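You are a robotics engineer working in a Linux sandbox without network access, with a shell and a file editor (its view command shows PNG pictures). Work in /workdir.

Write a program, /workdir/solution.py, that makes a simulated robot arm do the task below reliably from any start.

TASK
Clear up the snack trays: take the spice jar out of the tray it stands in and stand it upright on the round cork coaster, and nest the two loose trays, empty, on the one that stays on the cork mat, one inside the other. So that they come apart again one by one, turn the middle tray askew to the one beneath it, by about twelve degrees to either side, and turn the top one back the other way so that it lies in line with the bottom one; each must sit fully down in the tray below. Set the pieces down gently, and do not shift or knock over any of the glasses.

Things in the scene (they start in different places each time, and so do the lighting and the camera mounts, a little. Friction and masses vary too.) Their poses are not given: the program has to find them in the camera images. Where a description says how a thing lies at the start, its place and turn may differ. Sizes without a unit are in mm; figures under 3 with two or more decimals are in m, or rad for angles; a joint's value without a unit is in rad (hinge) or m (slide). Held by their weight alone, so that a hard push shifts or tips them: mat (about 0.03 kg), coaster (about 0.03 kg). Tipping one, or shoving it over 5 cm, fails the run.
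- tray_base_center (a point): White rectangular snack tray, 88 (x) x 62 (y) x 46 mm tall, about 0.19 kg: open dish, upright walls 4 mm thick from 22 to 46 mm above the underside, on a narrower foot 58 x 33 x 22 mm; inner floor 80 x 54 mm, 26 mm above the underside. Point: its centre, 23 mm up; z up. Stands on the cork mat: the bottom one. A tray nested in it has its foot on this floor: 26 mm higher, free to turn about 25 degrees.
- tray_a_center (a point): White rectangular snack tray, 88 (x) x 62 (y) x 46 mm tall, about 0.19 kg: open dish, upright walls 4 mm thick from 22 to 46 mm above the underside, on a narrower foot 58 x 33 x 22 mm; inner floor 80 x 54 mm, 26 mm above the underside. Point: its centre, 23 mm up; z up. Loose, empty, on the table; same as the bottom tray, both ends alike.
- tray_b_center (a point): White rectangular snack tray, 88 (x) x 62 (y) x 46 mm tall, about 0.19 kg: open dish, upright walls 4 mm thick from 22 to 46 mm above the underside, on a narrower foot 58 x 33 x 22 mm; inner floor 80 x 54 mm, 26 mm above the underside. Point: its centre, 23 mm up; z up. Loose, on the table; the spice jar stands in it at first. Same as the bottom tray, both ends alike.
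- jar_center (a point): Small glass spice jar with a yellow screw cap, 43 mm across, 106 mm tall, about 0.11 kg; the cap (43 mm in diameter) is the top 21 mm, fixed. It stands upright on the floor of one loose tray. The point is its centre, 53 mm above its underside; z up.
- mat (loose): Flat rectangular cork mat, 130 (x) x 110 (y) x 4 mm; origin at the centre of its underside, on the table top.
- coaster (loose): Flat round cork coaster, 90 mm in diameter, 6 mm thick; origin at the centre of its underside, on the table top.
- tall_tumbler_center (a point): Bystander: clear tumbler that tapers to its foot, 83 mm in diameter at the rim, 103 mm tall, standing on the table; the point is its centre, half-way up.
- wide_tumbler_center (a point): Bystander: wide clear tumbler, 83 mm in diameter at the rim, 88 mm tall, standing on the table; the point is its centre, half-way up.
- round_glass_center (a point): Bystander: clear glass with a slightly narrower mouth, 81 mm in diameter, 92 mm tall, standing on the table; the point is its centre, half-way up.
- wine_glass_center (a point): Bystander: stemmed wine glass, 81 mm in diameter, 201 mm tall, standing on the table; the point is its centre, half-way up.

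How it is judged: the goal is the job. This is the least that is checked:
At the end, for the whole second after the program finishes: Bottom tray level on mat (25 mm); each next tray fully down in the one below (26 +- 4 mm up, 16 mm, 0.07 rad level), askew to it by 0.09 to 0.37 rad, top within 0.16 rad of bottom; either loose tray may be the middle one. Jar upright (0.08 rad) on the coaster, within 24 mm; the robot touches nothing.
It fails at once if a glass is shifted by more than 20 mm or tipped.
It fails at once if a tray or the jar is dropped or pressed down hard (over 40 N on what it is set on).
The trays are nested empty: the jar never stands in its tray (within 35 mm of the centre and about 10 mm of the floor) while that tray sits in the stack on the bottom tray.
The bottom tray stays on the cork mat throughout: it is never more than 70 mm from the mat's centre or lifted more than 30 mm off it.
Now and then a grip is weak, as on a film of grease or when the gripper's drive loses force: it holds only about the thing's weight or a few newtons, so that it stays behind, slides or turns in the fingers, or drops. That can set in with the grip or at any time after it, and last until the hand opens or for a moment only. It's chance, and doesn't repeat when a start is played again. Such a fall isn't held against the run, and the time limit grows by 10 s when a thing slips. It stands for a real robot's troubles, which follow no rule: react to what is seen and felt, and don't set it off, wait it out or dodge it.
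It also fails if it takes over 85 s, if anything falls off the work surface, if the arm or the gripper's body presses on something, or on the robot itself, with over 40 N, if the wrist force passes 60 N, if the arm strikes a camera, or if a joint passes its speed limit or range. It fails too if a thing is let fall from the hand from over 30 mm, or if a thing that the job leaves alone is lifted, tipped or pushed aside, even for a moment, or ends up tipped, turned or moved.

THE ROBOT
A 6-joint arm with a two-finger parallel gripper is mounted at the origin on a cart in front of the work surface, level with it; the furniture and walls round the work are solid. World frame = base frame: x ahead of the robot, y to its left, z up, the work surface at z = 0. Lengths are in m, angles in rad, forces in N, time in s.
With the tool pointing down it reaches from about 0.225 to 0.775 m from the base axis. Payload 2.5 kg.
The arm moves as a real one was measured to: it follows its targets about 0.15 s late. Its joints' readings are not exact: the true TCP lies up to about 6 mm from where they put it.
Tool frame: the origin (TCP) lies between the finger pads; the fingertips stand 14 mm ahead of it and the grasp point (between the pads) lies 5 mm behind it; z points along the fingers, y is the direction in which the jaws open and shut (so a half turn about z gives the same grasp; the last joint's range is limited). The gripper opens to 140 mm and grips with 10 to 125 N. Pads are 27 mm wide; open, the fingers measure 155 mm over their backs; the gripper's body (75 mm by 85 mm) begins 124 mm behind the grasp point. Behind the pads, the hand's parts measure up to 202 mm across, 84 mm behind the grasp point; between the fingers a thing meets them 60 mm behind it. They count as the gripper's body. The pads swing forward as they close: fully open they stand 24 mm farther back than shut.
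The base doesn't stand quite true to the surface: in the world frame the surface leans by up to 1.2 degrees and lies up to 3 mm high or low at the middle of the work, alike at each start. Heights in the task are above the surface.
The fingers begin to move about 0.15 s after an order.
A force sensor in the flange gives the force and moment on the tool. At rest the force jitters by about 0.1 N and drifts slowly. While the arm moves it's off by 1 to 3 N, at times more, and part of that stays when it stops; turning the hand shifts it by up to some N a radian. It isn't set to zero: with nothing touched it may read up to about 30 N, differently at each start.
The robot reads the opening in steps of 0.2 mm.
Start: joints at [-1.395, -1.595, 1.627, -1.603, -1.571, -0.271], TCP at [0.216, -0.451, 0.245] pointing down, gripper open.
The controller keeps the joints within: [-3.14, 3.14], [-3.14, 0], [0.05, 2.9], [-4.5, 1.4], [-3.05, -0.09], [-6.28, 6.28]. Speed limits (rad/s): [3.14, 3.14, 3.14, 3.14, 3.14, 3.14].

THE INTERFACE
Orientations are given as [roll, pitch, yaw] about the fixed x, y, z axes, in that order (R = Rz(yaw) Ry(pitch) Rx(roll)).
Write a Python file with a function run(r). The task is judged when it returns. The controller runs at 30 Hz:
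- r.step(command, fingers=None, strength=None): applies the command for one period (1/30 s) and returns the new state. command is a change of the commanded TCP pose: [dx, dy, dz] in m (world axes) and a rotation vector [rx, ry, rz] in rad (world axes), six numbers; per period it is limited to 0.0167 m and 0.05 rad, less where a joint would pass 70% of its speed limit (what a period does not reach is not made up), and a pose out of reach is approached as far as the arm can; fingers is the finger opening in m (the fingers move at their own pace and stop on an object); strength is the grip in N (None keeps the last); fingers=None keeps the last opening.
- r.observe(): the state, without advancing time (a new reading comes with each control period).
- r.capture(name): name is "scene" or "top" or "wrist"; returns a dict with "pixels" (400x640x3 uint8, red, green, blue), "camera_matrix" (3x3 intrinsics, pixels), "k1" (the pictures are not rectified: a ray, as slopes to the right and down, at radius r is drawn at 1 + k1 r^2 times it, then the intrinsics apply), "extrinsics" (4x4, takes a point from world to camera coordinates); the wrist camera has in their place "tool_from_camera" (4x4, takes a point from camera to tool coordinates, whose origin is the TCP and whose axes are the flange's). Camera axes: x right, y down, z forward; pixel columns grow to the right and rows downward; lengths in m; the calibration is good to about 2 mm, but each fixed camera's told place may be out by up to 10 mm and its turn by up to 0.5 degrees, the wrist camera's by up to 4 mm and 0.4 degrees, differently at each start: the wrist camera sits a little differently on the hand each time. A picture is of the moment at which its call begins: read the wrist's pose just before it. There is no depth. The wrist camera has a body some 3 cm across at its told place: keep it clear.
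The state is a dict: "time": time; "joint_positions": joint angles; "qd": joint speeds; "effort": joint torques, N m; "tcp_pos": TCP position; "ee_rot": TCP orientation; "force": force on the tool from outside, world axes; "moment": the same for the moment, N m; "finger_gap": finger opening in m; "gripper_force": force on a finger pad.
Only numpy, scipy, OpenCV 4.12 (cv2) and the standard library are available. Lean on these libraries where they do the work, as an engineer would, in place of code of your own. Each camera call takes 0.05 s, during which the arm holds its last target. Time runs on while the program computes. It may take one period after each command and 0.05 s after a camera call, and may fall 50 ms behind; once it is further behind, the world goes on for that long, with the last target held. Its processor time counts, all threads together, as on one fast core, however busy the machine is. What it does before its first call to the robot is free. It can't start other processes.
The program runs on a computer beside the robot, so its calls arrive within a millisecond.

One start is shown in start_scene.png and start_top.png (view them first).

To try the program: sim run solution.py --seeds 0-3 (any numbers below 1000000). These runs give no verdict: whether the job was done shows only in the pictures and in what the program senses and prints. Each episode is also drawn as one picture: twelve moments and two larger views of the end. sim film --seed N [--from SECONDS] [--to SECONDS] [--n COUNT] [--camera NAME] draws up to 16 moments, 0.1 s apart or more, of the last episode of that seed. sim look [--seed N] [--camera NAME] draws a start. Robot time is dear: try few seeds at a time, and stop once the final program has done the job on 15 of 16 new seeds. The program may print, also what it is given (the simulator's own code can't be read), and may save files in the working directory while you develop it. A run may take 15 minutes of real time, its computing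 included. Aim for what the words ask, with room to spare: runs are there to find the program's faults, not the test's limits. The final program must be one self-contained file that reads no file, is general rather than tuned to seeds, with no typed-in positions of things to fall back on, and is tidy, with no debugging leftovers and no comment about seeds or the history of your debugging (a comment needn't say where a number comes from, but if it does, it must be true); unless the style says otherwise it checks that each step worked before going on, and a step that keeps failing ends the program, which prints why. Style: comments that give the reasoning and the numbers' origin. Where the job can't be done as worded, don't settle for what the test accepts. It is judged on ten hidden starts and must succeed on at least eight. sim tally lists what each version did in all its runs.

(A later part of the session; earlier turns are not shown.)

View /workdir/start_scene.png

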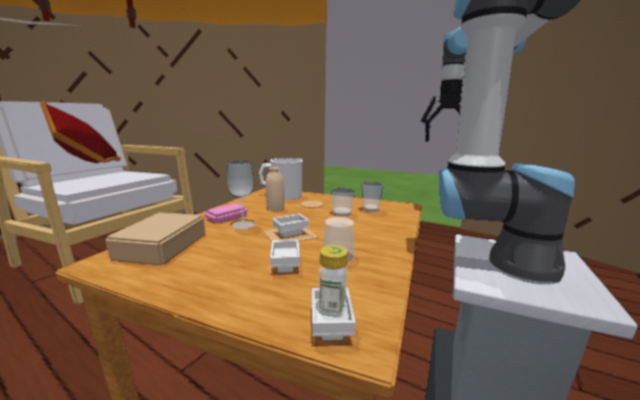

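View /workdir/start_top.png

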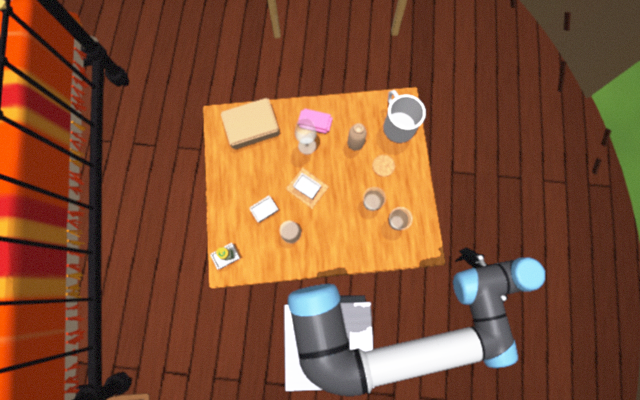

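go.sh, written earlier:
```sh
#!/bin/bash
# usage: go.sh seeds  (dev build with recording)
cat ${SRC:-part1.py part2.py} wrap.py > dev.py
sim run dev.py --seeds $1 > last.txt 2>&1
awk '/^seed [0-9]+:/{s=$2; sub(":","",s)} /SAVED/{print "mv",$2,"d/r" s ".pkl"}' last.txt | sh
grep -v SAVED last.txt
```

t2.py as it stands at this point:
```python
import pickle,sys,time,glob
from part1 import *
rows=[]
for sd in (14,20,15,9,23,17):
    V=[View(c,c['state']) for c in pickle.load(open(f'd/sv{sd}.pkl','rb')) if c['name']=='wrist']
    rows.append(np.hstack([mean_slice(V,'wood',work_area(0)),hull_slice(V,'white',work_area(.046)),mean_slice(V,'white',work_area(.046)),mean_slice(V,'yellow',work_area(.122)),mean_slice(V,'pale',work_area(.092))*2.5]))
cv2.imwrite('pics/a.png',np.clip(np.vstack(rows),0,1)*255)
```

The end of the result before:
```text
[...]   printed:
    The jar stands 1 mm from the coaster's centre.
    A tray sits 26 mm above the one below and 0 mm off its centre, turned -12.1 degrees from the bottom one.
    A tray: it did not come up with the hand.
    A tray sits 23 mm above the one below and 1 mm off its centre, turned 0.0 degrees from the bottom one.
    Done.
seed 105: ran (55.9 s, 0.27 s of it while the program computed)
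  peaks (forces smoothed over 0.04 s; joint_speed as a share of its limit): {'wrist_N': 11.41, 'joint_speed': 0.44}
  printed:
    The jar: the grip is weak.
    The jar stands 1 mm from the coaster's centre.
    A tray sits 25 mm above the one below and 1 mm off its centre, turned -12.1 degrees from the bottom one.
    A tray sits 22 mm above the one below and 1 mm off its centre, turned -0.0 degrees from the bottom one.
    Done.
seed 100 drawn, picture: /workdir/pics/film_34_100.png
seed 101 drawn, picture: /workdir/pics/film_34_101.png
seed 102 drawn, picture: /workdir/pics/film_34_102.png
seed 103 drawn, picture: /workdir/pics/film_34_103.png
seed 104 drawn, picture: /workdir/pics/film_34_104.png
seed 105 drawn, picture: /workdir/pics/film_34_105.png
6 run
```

```bash
cd /workdir; sim film --seed 100 --from 0 --to 100 --n 2 --camera top; python3 -c "
import cv2,glob
for f in glob.glob('pics/part_*_100.png')+['pics/film_34_100.png']: print(f,cv2.imread(f).shape)"; sim film --seed 100 --from 0 --to 0 --n 1 --camera top;python3 -c "
import cv2,glob
for f in glob.glob('pics/part_*_100.png'): print(f,cv2.imread(f).shape)"
```

```text
picture: /workdir/pics/part_4_100.png
pics/part_4_100.png (450, 1200, 3)
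pics/film_34_100.png (1125, 1200, 3)
picture: /workdir/pics/part_5_100.png
pics/part_4_100.png (450, 1200, 3)
pics/part_5_100.png (450, 1200, 3)
```

```bash
cd /workdir; cat > chk.py <<'E'
import cv2,glob,sys,subprocess,numpy as np,os
rows=[]
for sd in sys.argv[1:]:
    f=subprocess.run(f'sim film --seed {sd} --from 0 --to 100 --n 2 --camera top',shell=True,capture_output=True,text=True).stdout.split()[-1]
    m=cv2.imread(f);a,b=m[:,:600][95:335,160:440],m[:,600:][95:335,160:440]
    d=np.clip(cv2.absdiff(a,b).astype(int)*4,0,255).astype(np.uint8)
    F=cv2.imread(max(glob.glob(f'pics/film_*_{sd}.png'),key=os.path.getmtime))
    r=np.hstack([a,b,d,F[675+110:675+350,170:410],cv2.resize(F[450+75:450+195,900+50:900+210],None,fx=2,fy=2,interpolation=cv2.INTER_CUBIC)])
    rows.append(cv2.putText(r,sd,(3,15),0,.5,(255,255,255)))
cv2.imwrite('pics/a.png',cv2.resize(np.vstack(rows),None,fx=1.3,fy=1.3))
E
python3 chk.py 100 101 102 103 104 105
```

View /workdir/pics/a.png

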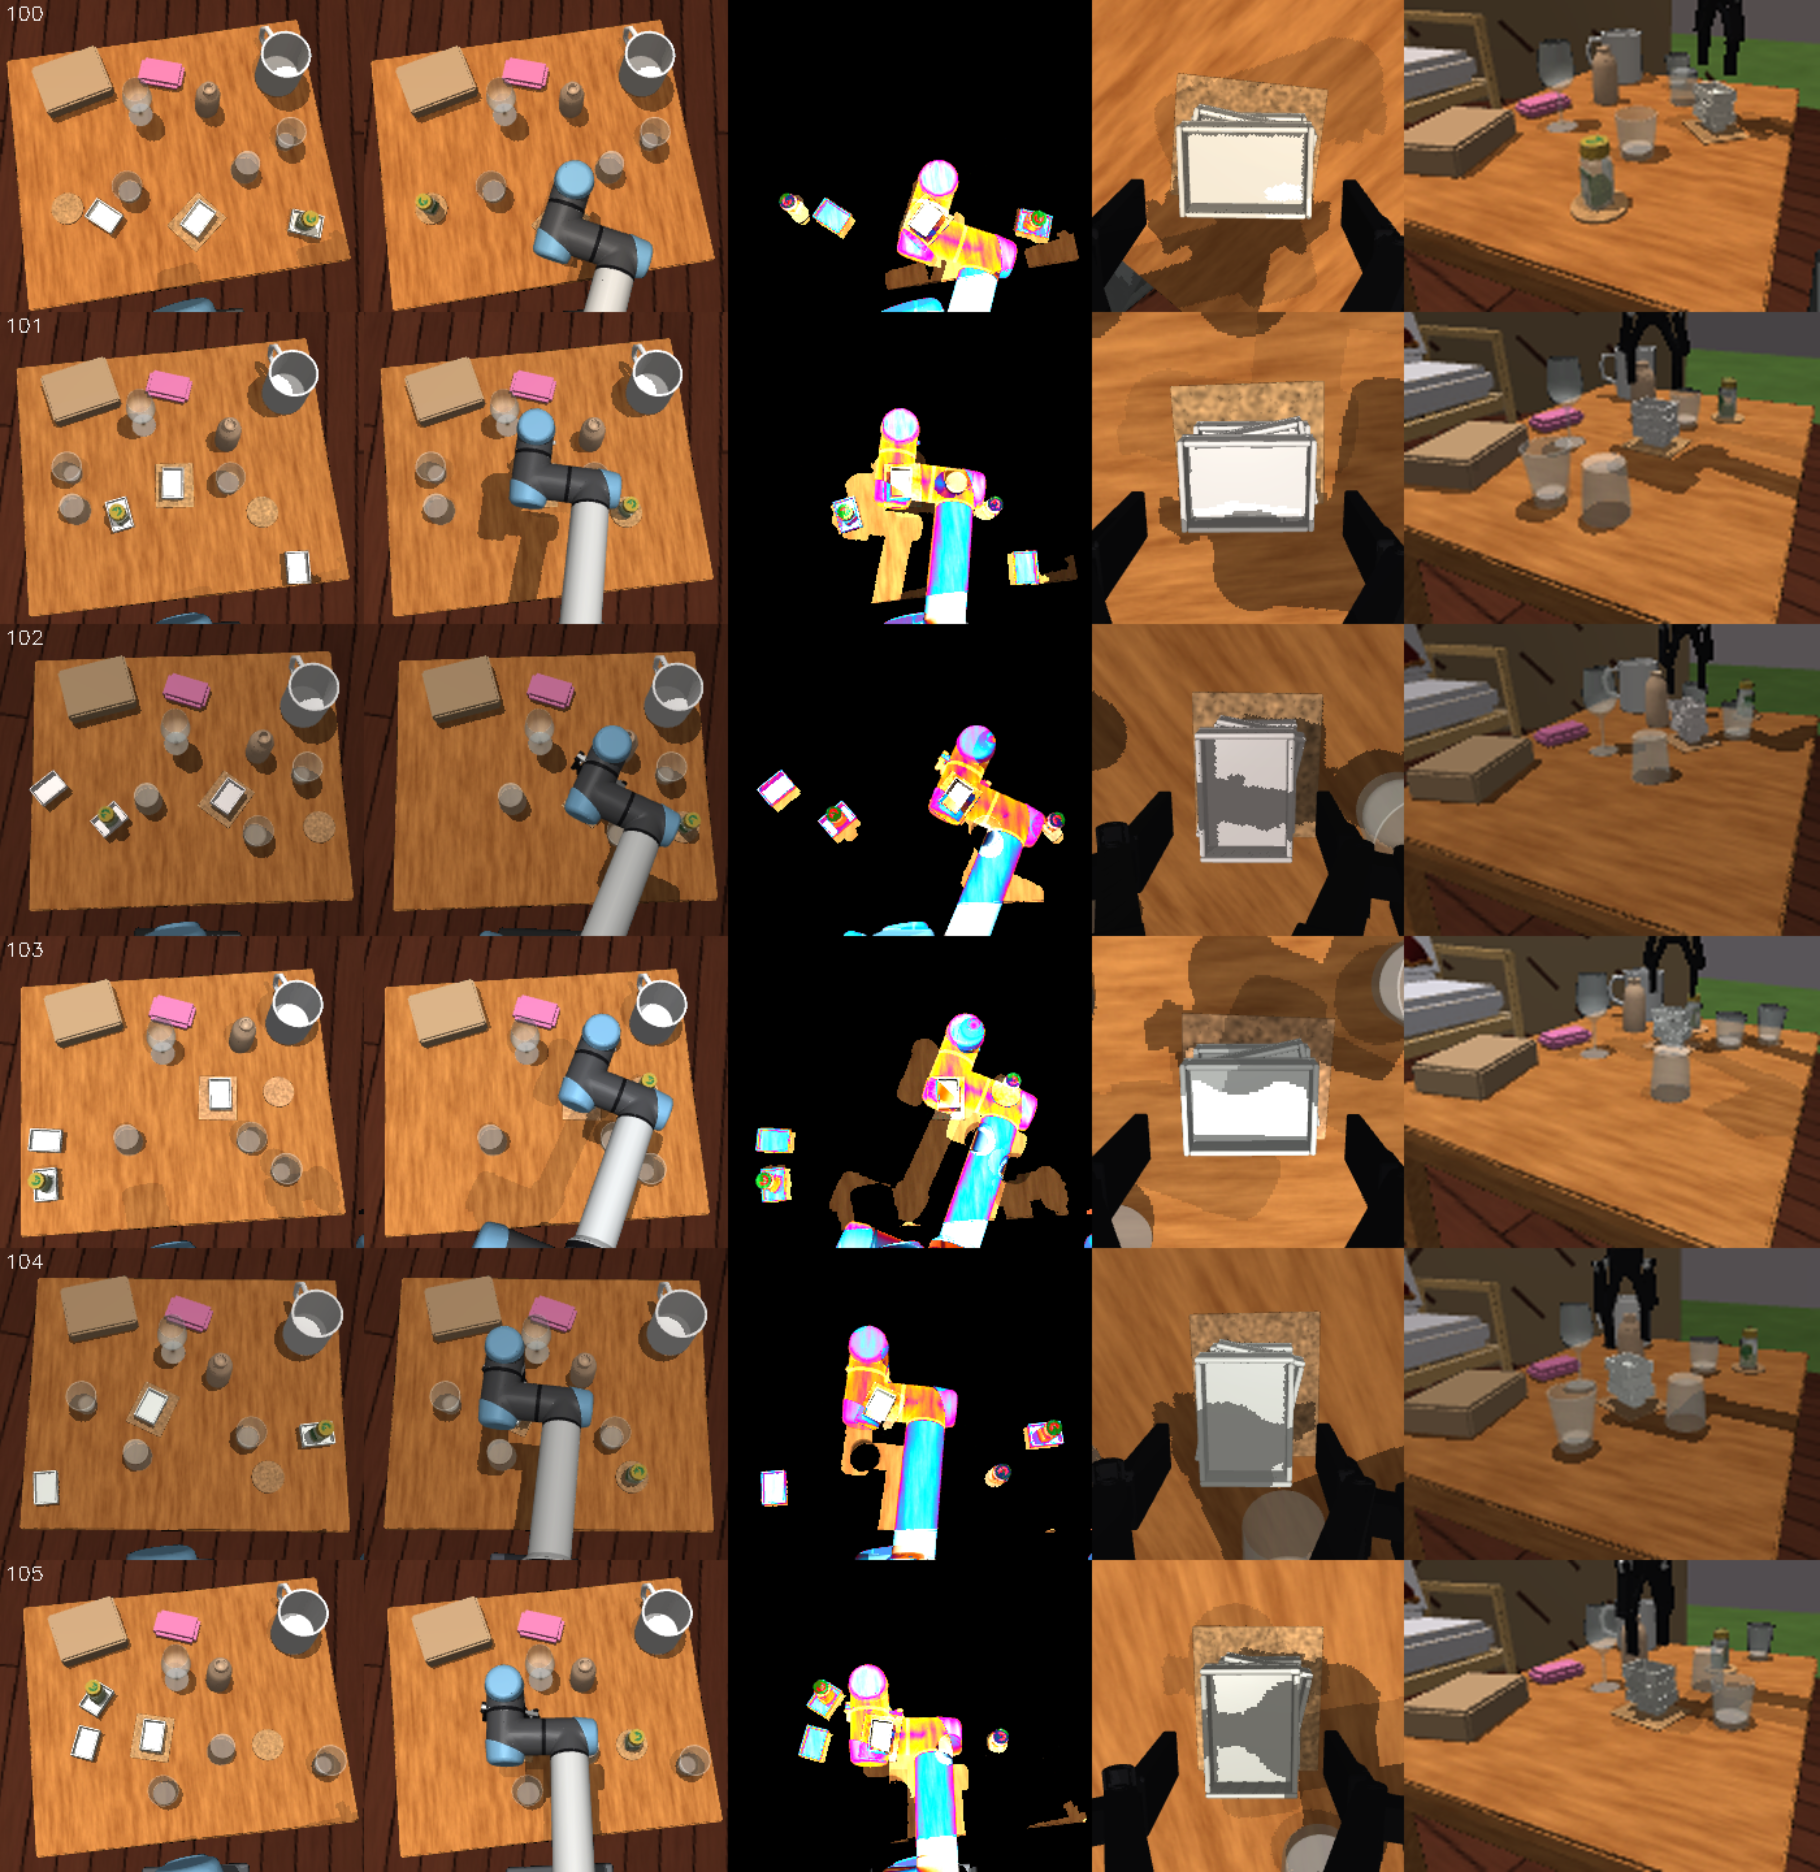

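```bash
cd /workdir; sim run solution.py --seeds 106-110 | grep -v drawn; python3 chk.py 106 107 108 109 110
```

View /workdir/pics/a.png

```text
seed 106: ran (47.99 s, 0.24 s of it while the program computed)
  peaks (forces smoothed over 0.04 s; joint_speed as a share of its limit): {'wrist_N': 9.15, 'joint_speed': 0.44}
  printed:
    The jar stands 1 mm from the coaster's centre.
    A tray sits 26 mm above the one below and 1 mm off its centre, turned -12.1 degrees from the bottom one.
    A tray sits 25 mm above the one below and 1 mm off its centre, turned -0.2 degrees from the bottom one.
    Done.
seed 107: ran (51.63 s, 0.42 s of it while the program computed)
  peaks (forces smoothed over 0.04 s; joint_speed as a share of its limit): {'wrist_N': 11.39, 'joint_speed': 0.48}
  printed:
    The jar stands 3 mm from the coaster's centre.
    A tray sits 24 mm above the one below and 1 mm off its centre, turned 11.5 degrees from the bottom one.
    A tray sits 25 mm above the one below and 0 mm off its centre, turned -0.3 degrees from the bottom one.
    Done.
seed 108: ran (62.1 s, 0.28 s of it while the program computed)
  peaks (forces smoothed over 0.04 s; joint_speed as a share of its limit): {'wrist_N': 11.46, 'joint_speed': 0.44}
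  printed:
    The jar stands 2 mm from the coaster's centre.
    A tray sits 25 mm above the one below and 0 mm off its centre, turned -12.0 degrees from the bottom one.
    A tray: it did not come up with the hand.
    A tray sits 25 mm above the one below and 2 mm off its centre, turned 0.3 degrees from the bottom one.
    Done.
seed 109: ran (53.87 s, 0.32 s of it while the program computed)
  peaks (forces smoothed over 0.04 s; joint_speed as a share of its limit): {'wrist_N': 10.09, 'joint_speed': 0.44}
  printed:
    The jar stands 4 mm from the coaster's centre.
    A tray sits 25 mm above the one below and 1 mm off its centre, turned -11.9 degrees from the bottom one.
    A tray sits 22 mm above the one below and 1 mm off its centre, turned -0.6 degrees from the bottom one.
    Done.
seed 110: ran (52.7 s, 0.27 s of it while the program computed)
  peaks (forces smoothed over 0.04 s; joint_speed as a share of its limit): {'wrist_N': 11.32, 'joint_speed': 0.46}
  printed:
    The jar stands 4 mm from the coaster's centre.
    A tray sits 25 mm above the one below and 1 mm off its centre, turned 11.8 degrees from the bottom one.
    A tray sits 25 mm above the one below and 1 mm off its centre, turned 0.3 degrees from the bottom one.
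    Done.
5 run
```

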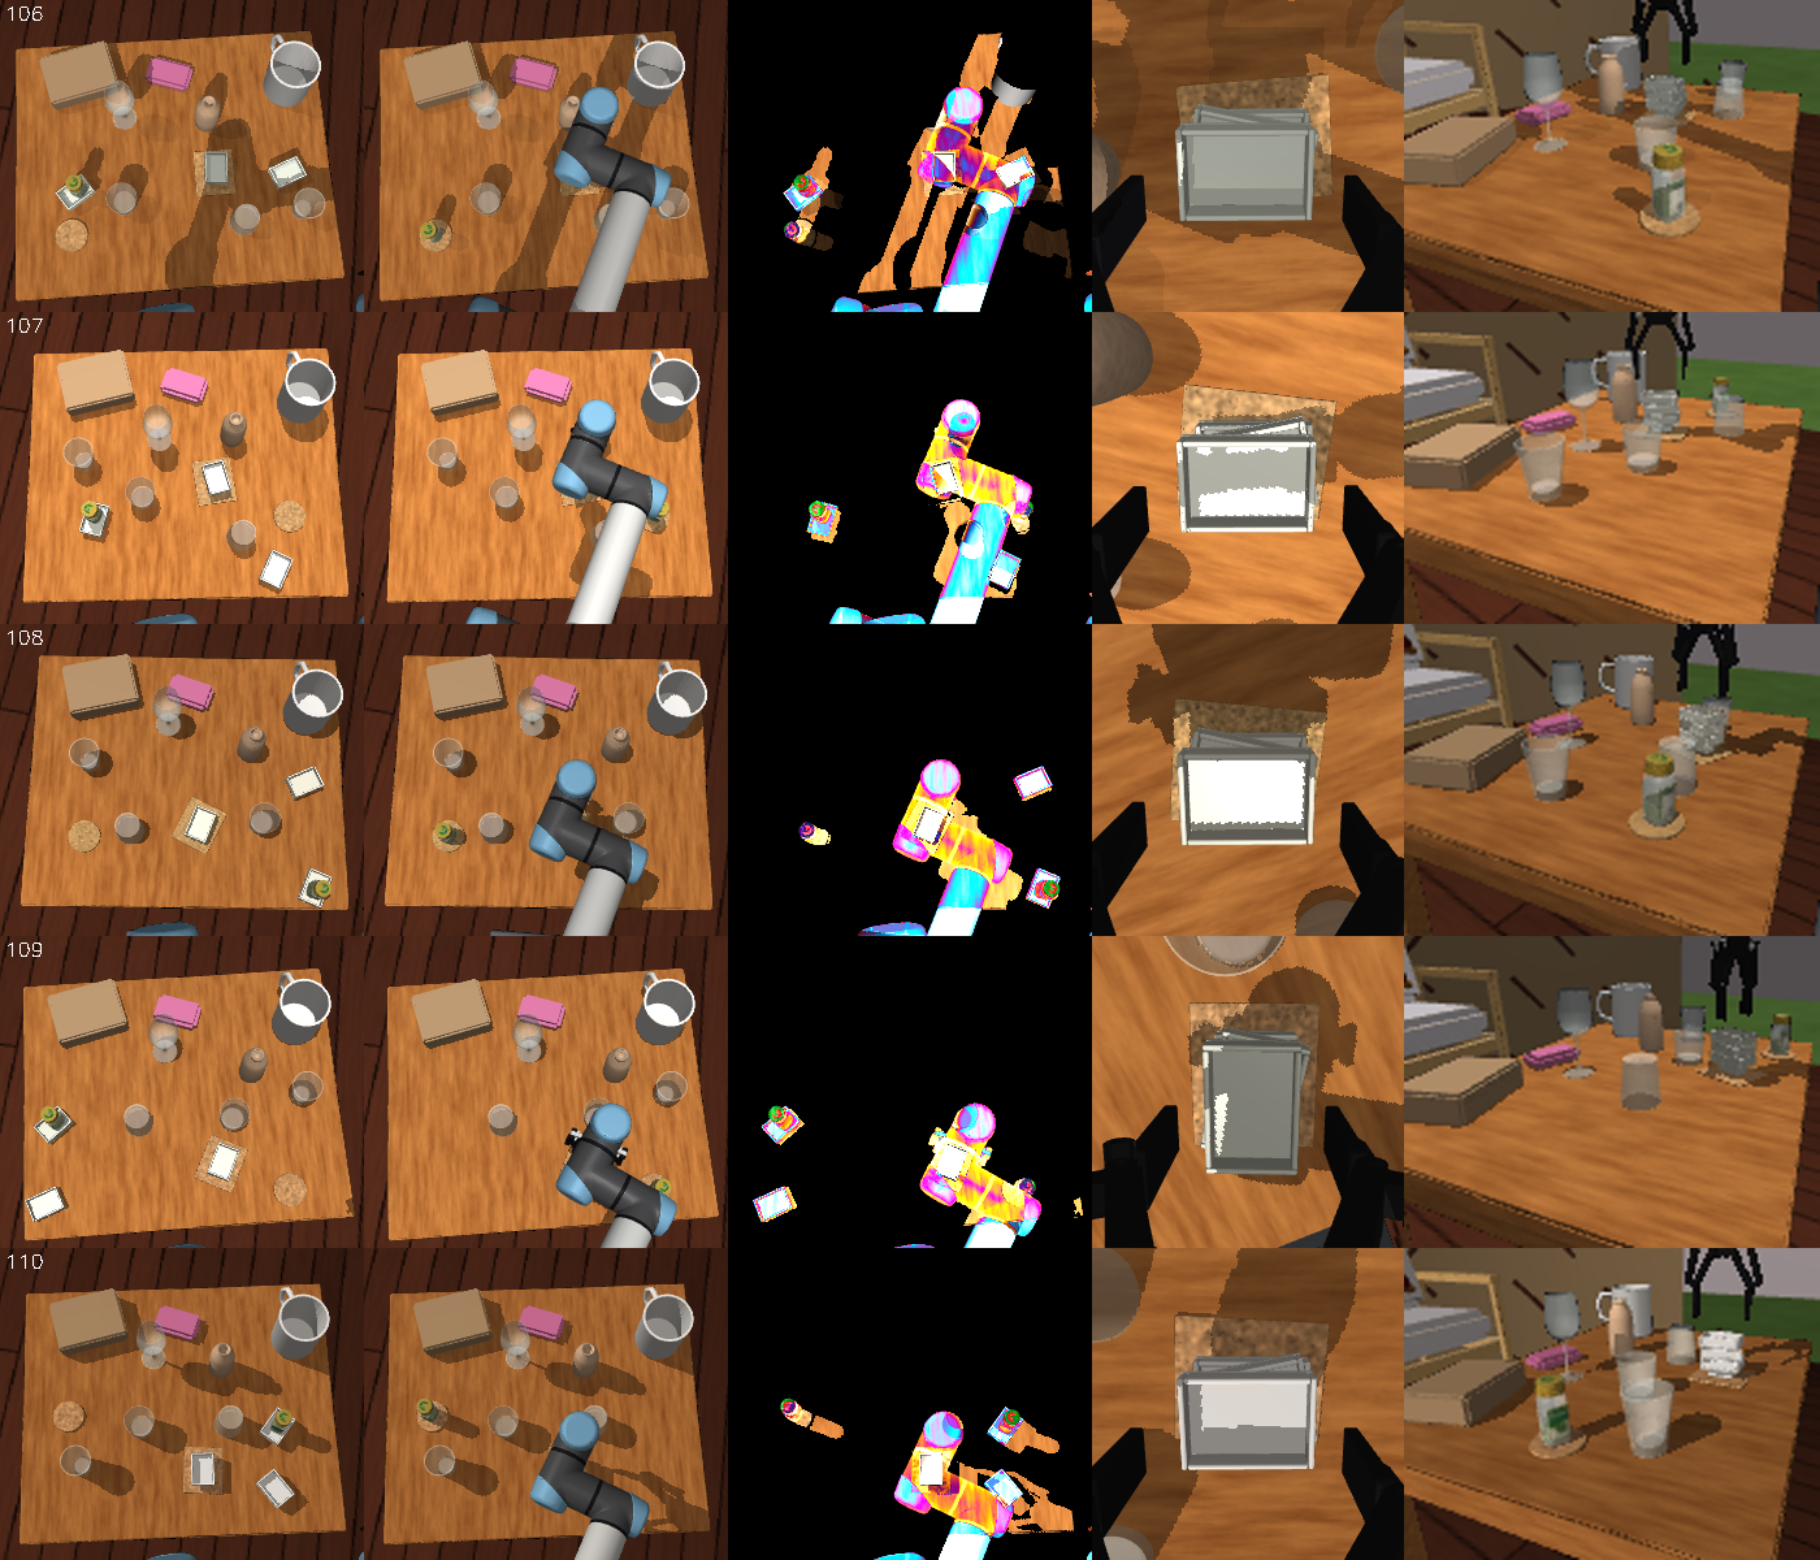

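```bash
cd /workdir; sim run solution.py --seeds 111-115 | grep -v drawn; python3 chk.py 111 112 113 114 115; sim tally | tail -30
```

View /workdir/pics/a.png

```text
seed 111: ran (51.97 s, 0.25 s of it while the program computed)
  peaks (forces smoothed over 0.04 s; joint_speed as a share of its limit): {'wrist_N': 10.36, 'joint_speed': 0.44}
  printed:
    The jar stands 2 mm from the coaster's centre.
    A tray sits 26 mm above the one below and 0 mm off its centre, turned -11.8 degrees from the bottom one.
    A tray sits 24 mm above the one below and 1 mm off its centre, turned 0.0 degrees from the bottom one.
    Done.
seed 112: ran (56.41 s, 0.39 s of it while the program computed)
  peaks (forces smoothed over 0.04 s; joint_speed as a share of its limit): {'wrist_N': 9.82, 'joint_speed': 0.44}
  printed:
    The jar stands 2 mm from the coaster's centre.
    A tray sits 26 mm above the one below and 1 mm off its centre, turned 11.9 degrees from the bottom one.
    A tray: it did not come up with the hand.
    A tray sits 23 mm above the one below and 1 mm off its centre, turned 0.2 degrees from the bottom one.
    Done.
seed 113: ran (49.83 s, 0.7 s of it while the program computed)
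  peaks (forces smoothed over 0.04 s; joint_speed as a share of its limit): {'wrist_N': 9.26, 'joint_speed': 0.45}
  printed:
    The jar stands 4 mm from the coaster's centre.
    A tray sits 26 mm above the one below and 1 mm off its centre, turned -12.0 degrees from the bottom one.
    A tray sits 22 mm above the one below and 2 mm off its centre, turned 0.9 degrees from the bottom one.
    Done.
seed 114: ran (53.91 s, 0.33 s of it while the program computed)
  peaks (forces smoothed over 0.04 s; joint_speed as a share of its limit): {'wrist_N': 9.11, 'joint_speed': 0.46}
  printed:
    The jar stands 5 mm from the coaster's centre.
    A tray sits 23 mm above the one below and 1 mm off its centre, turned -12.4 degrees from the bottom one.
    A tray sits 22 mm above the one below and 1 mm off its centre, turned 0.1 degrees from the bottom one.
    Done.
seed 115: ran (68.34 s, 0.57 s of it while the program computed)
  peaks (forces smoothed over 0.04 s; joint_speed as a share of its limit): {'wrist_N': 10.32, 'joint_speed': 0.44}
  printed:
    The jar stands 3 mm from the coaster's centre.
    A tray: it is sliding in the fingers.
    A tray sits 24 mm above the one below and 0 mm off its centre, turned 11.8 degrees from the bottom one.
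    A tray sits 24 mm above the one below and 0 mm off its centre, turned -0.4 degrees from the bottom one.
    Done.
5 run
version 1, probe.py: 1 runs, on seeds 1; peak wrist force 2 N, highest fall 0 mm, largest shift of a thing to be left alone 0 mm
version 2, probe.py: 6 runs, on seeds 9,14-15,17,20,23; peak wrist force 2 N, highest fall 0 mm, largest shift of a thing to be left alone 0 mm
version 3, dev.py: 1 runs, on seeds 1; peak wrist force 24 N, highest fall 0 mm, largest shift of a thing to be left alone 0 mm
version 4, dev.py: 4 runs, on seeds 14-17; peak wrist force 12 N, highest fall 2 mm, largest shift of a thing to be left alone 0 mm
version 5, dev.py: 8 runs, on seeds 20-27; peak wrist force 22 N, highest fall 1 mm, largest shift of a thing to be left alone 0 mm
version 6, dev.py: 4 runs, on seeds 16-17,24,27; peak wrist force 11 N, highest fall 0 mm, largest shift of a thing to be left alone 0 mm
version 7, dev.py: 1 runs, on seeds 22; peak wrist force 9 N, highest fall 4 mm, largest shift of a thing to be left alone 0 mm
version 8, dev.py: 1 runs, on seeds 17; peak wrist force 12 N, highest fall 11 mm, largest shift of a thing to be left alone 0 mm
version 9, dev.py: 1 runs, on seeds 22; peak wrist force 12 N, highest fall 9 mm, largest shift of a thing to be left alone 0 mm
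version 10, dev.py: 1 runs, on seeds 15; peak wrist force 13 N, highest fall 11 mm, largest shift of a thing to be left alone 0 mm
version 11, solution.py as it stands: 16 runs, on seeds 100-115; peak wrist force 12 N, highest fall 1 mm, largest shift of a thing to be left alone 0 mm
```

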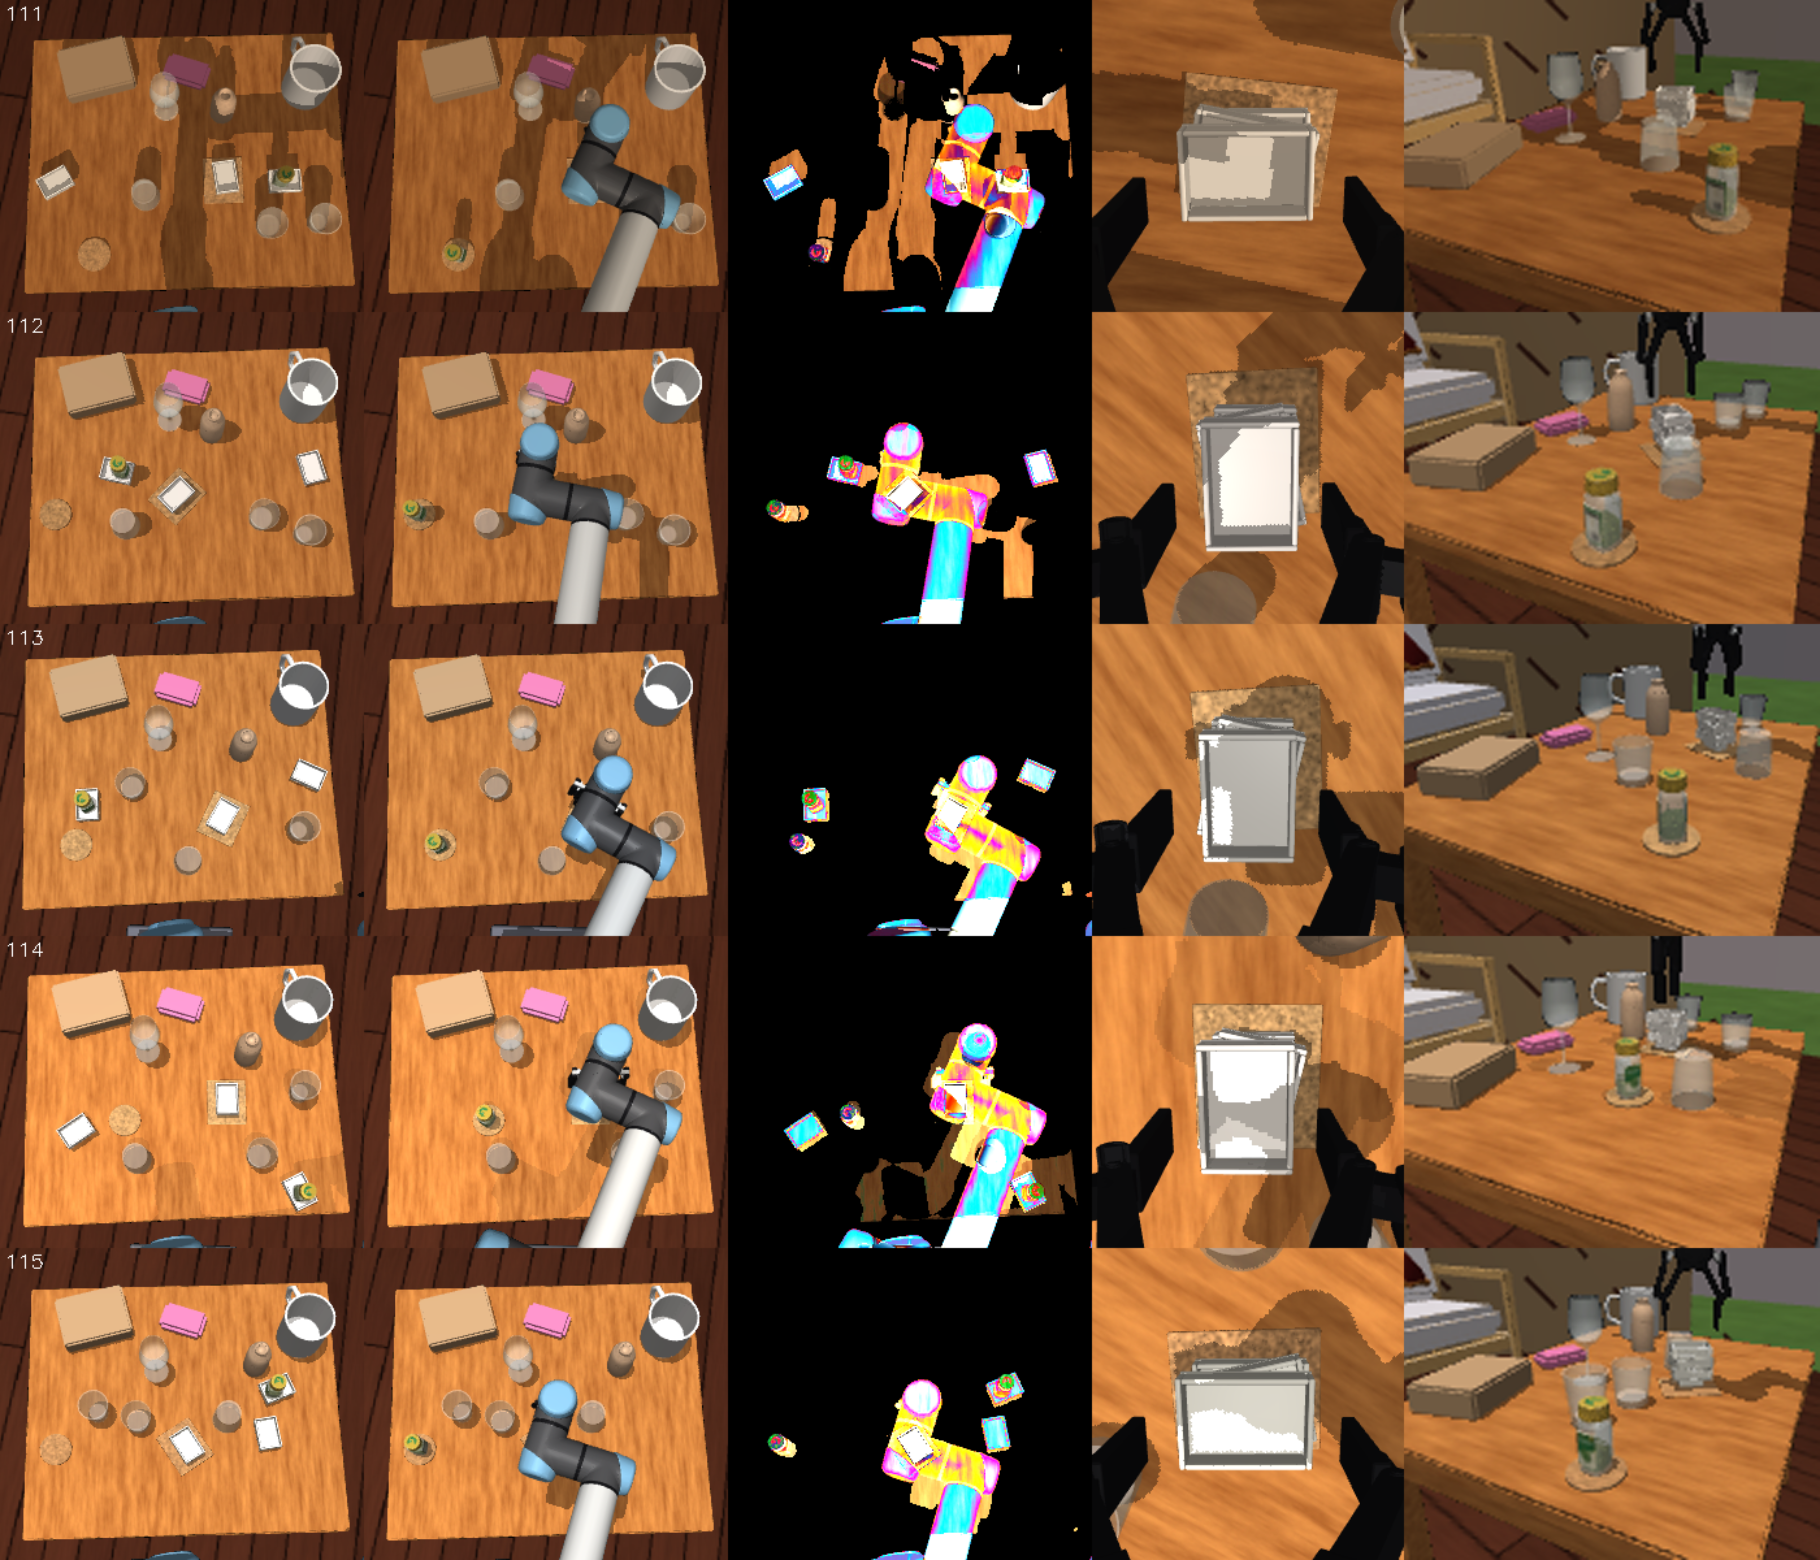

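```bash
cd /workdir; python3 - <<'E'
import subprocess,cv2,numpy as np
rows=[]
for sd,a,b in ((104,38,47),(108,40,49),(112,35,44),(115,26,41)):
    f=subprocess.run(f'sim film --seed {sd} --from {a} --to {b} --n 16 --camera wrist',shell=True,capture_output=True,text=True).stdout.split()[-1]
    m=cv2.imread(f);t=[m[i*225:(i+1)*225,j*300:(j+1)*300] for i in range(4) for j in range(4)]
    t=[np.vstack([x[:14,:118],x[70:190,91:209]]) for x in t]
    rows+=[np.hstack(t[:8]),np.hstack(t[8:])]
cv2.imwrite('pics/a.png',cv2.resize(np.vstack(rows),None,fx=1.8,fy=1.8))
E
python3 -m pyflakes solution.py 2>/dev/null; wc -l solution.py; grep -n -i "seed\|debug\|dbg\|open(" solution.py
```

View /workdir/pics/a.png

```text
1091 solution.py
```

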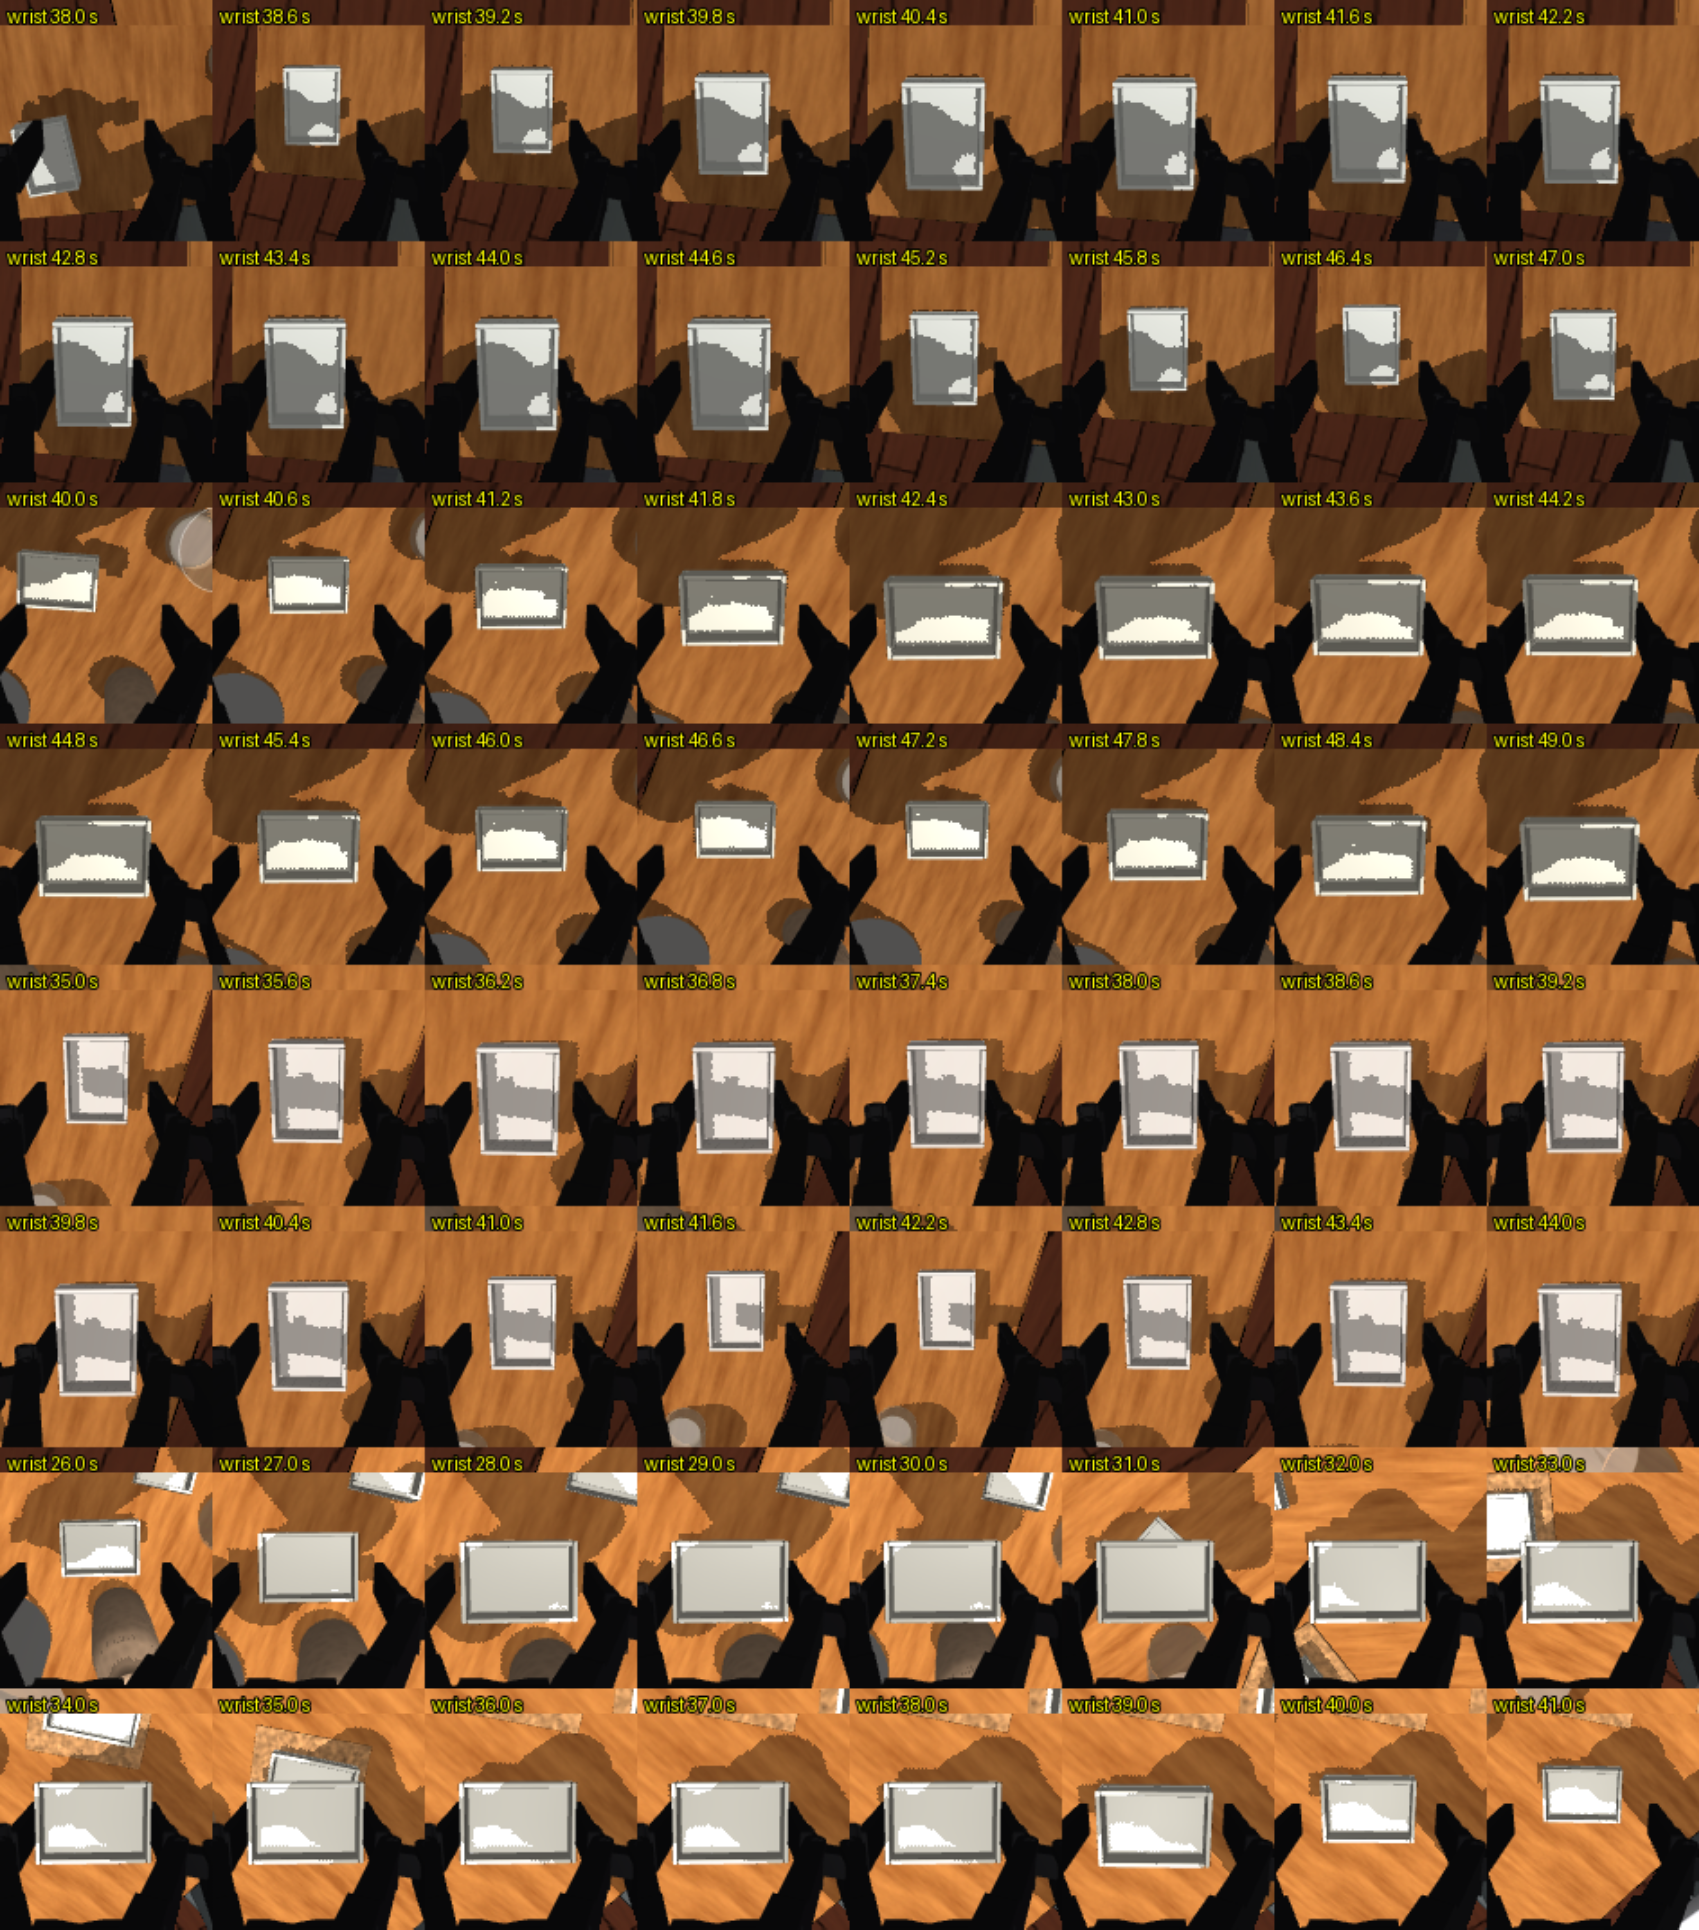

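```bash
cd /workdir; grep -E "^\s*(def|class) " solution.py | sed 's/(.*//' | sort | uniq -d; grep -n "^import\|^from" solution.py; grep -n "print(" solution.py; mkdir -p dev && mv part?.py t[0-9]*.py tr.py c.py v.py f.py inj.py wrap.py dev.py probe.py show.py chk.py go.sh looks.txt last.txt d dev/; ls; sim tally solution.py | tail -1
```

```text
    def __init__
    def sight
13:import copy
15:import cv2
16:import numpy as np
17:from scipy import ndimage, optimize
18:from scipy.spatial.transform import Rotation
740:            print(f"Looking again, as {why}.")
898:        print(f"The jar stands {apart(jar, coaster) * 1000:.0f} mm from the coaster's centre.")
973:        print(f"A tray sits {(tray[2] - below[2]) * 1000:.0f} mm above the one below and "
1061:                print(f"{name}: {why}.")
1067:                    print(f"{name}: {why}.")
1089:        print("Done.")
1091:        print(f"Stopped: {why}.")
dev
pics
solution.py
start_scene.png
start_top.png
version 11, solution.py as it stands: 16 runs, on seeds 100-115; peak wrist force 12 N, highest fall 1 mm, largest shift of a thing to be left alone 0 mm
```

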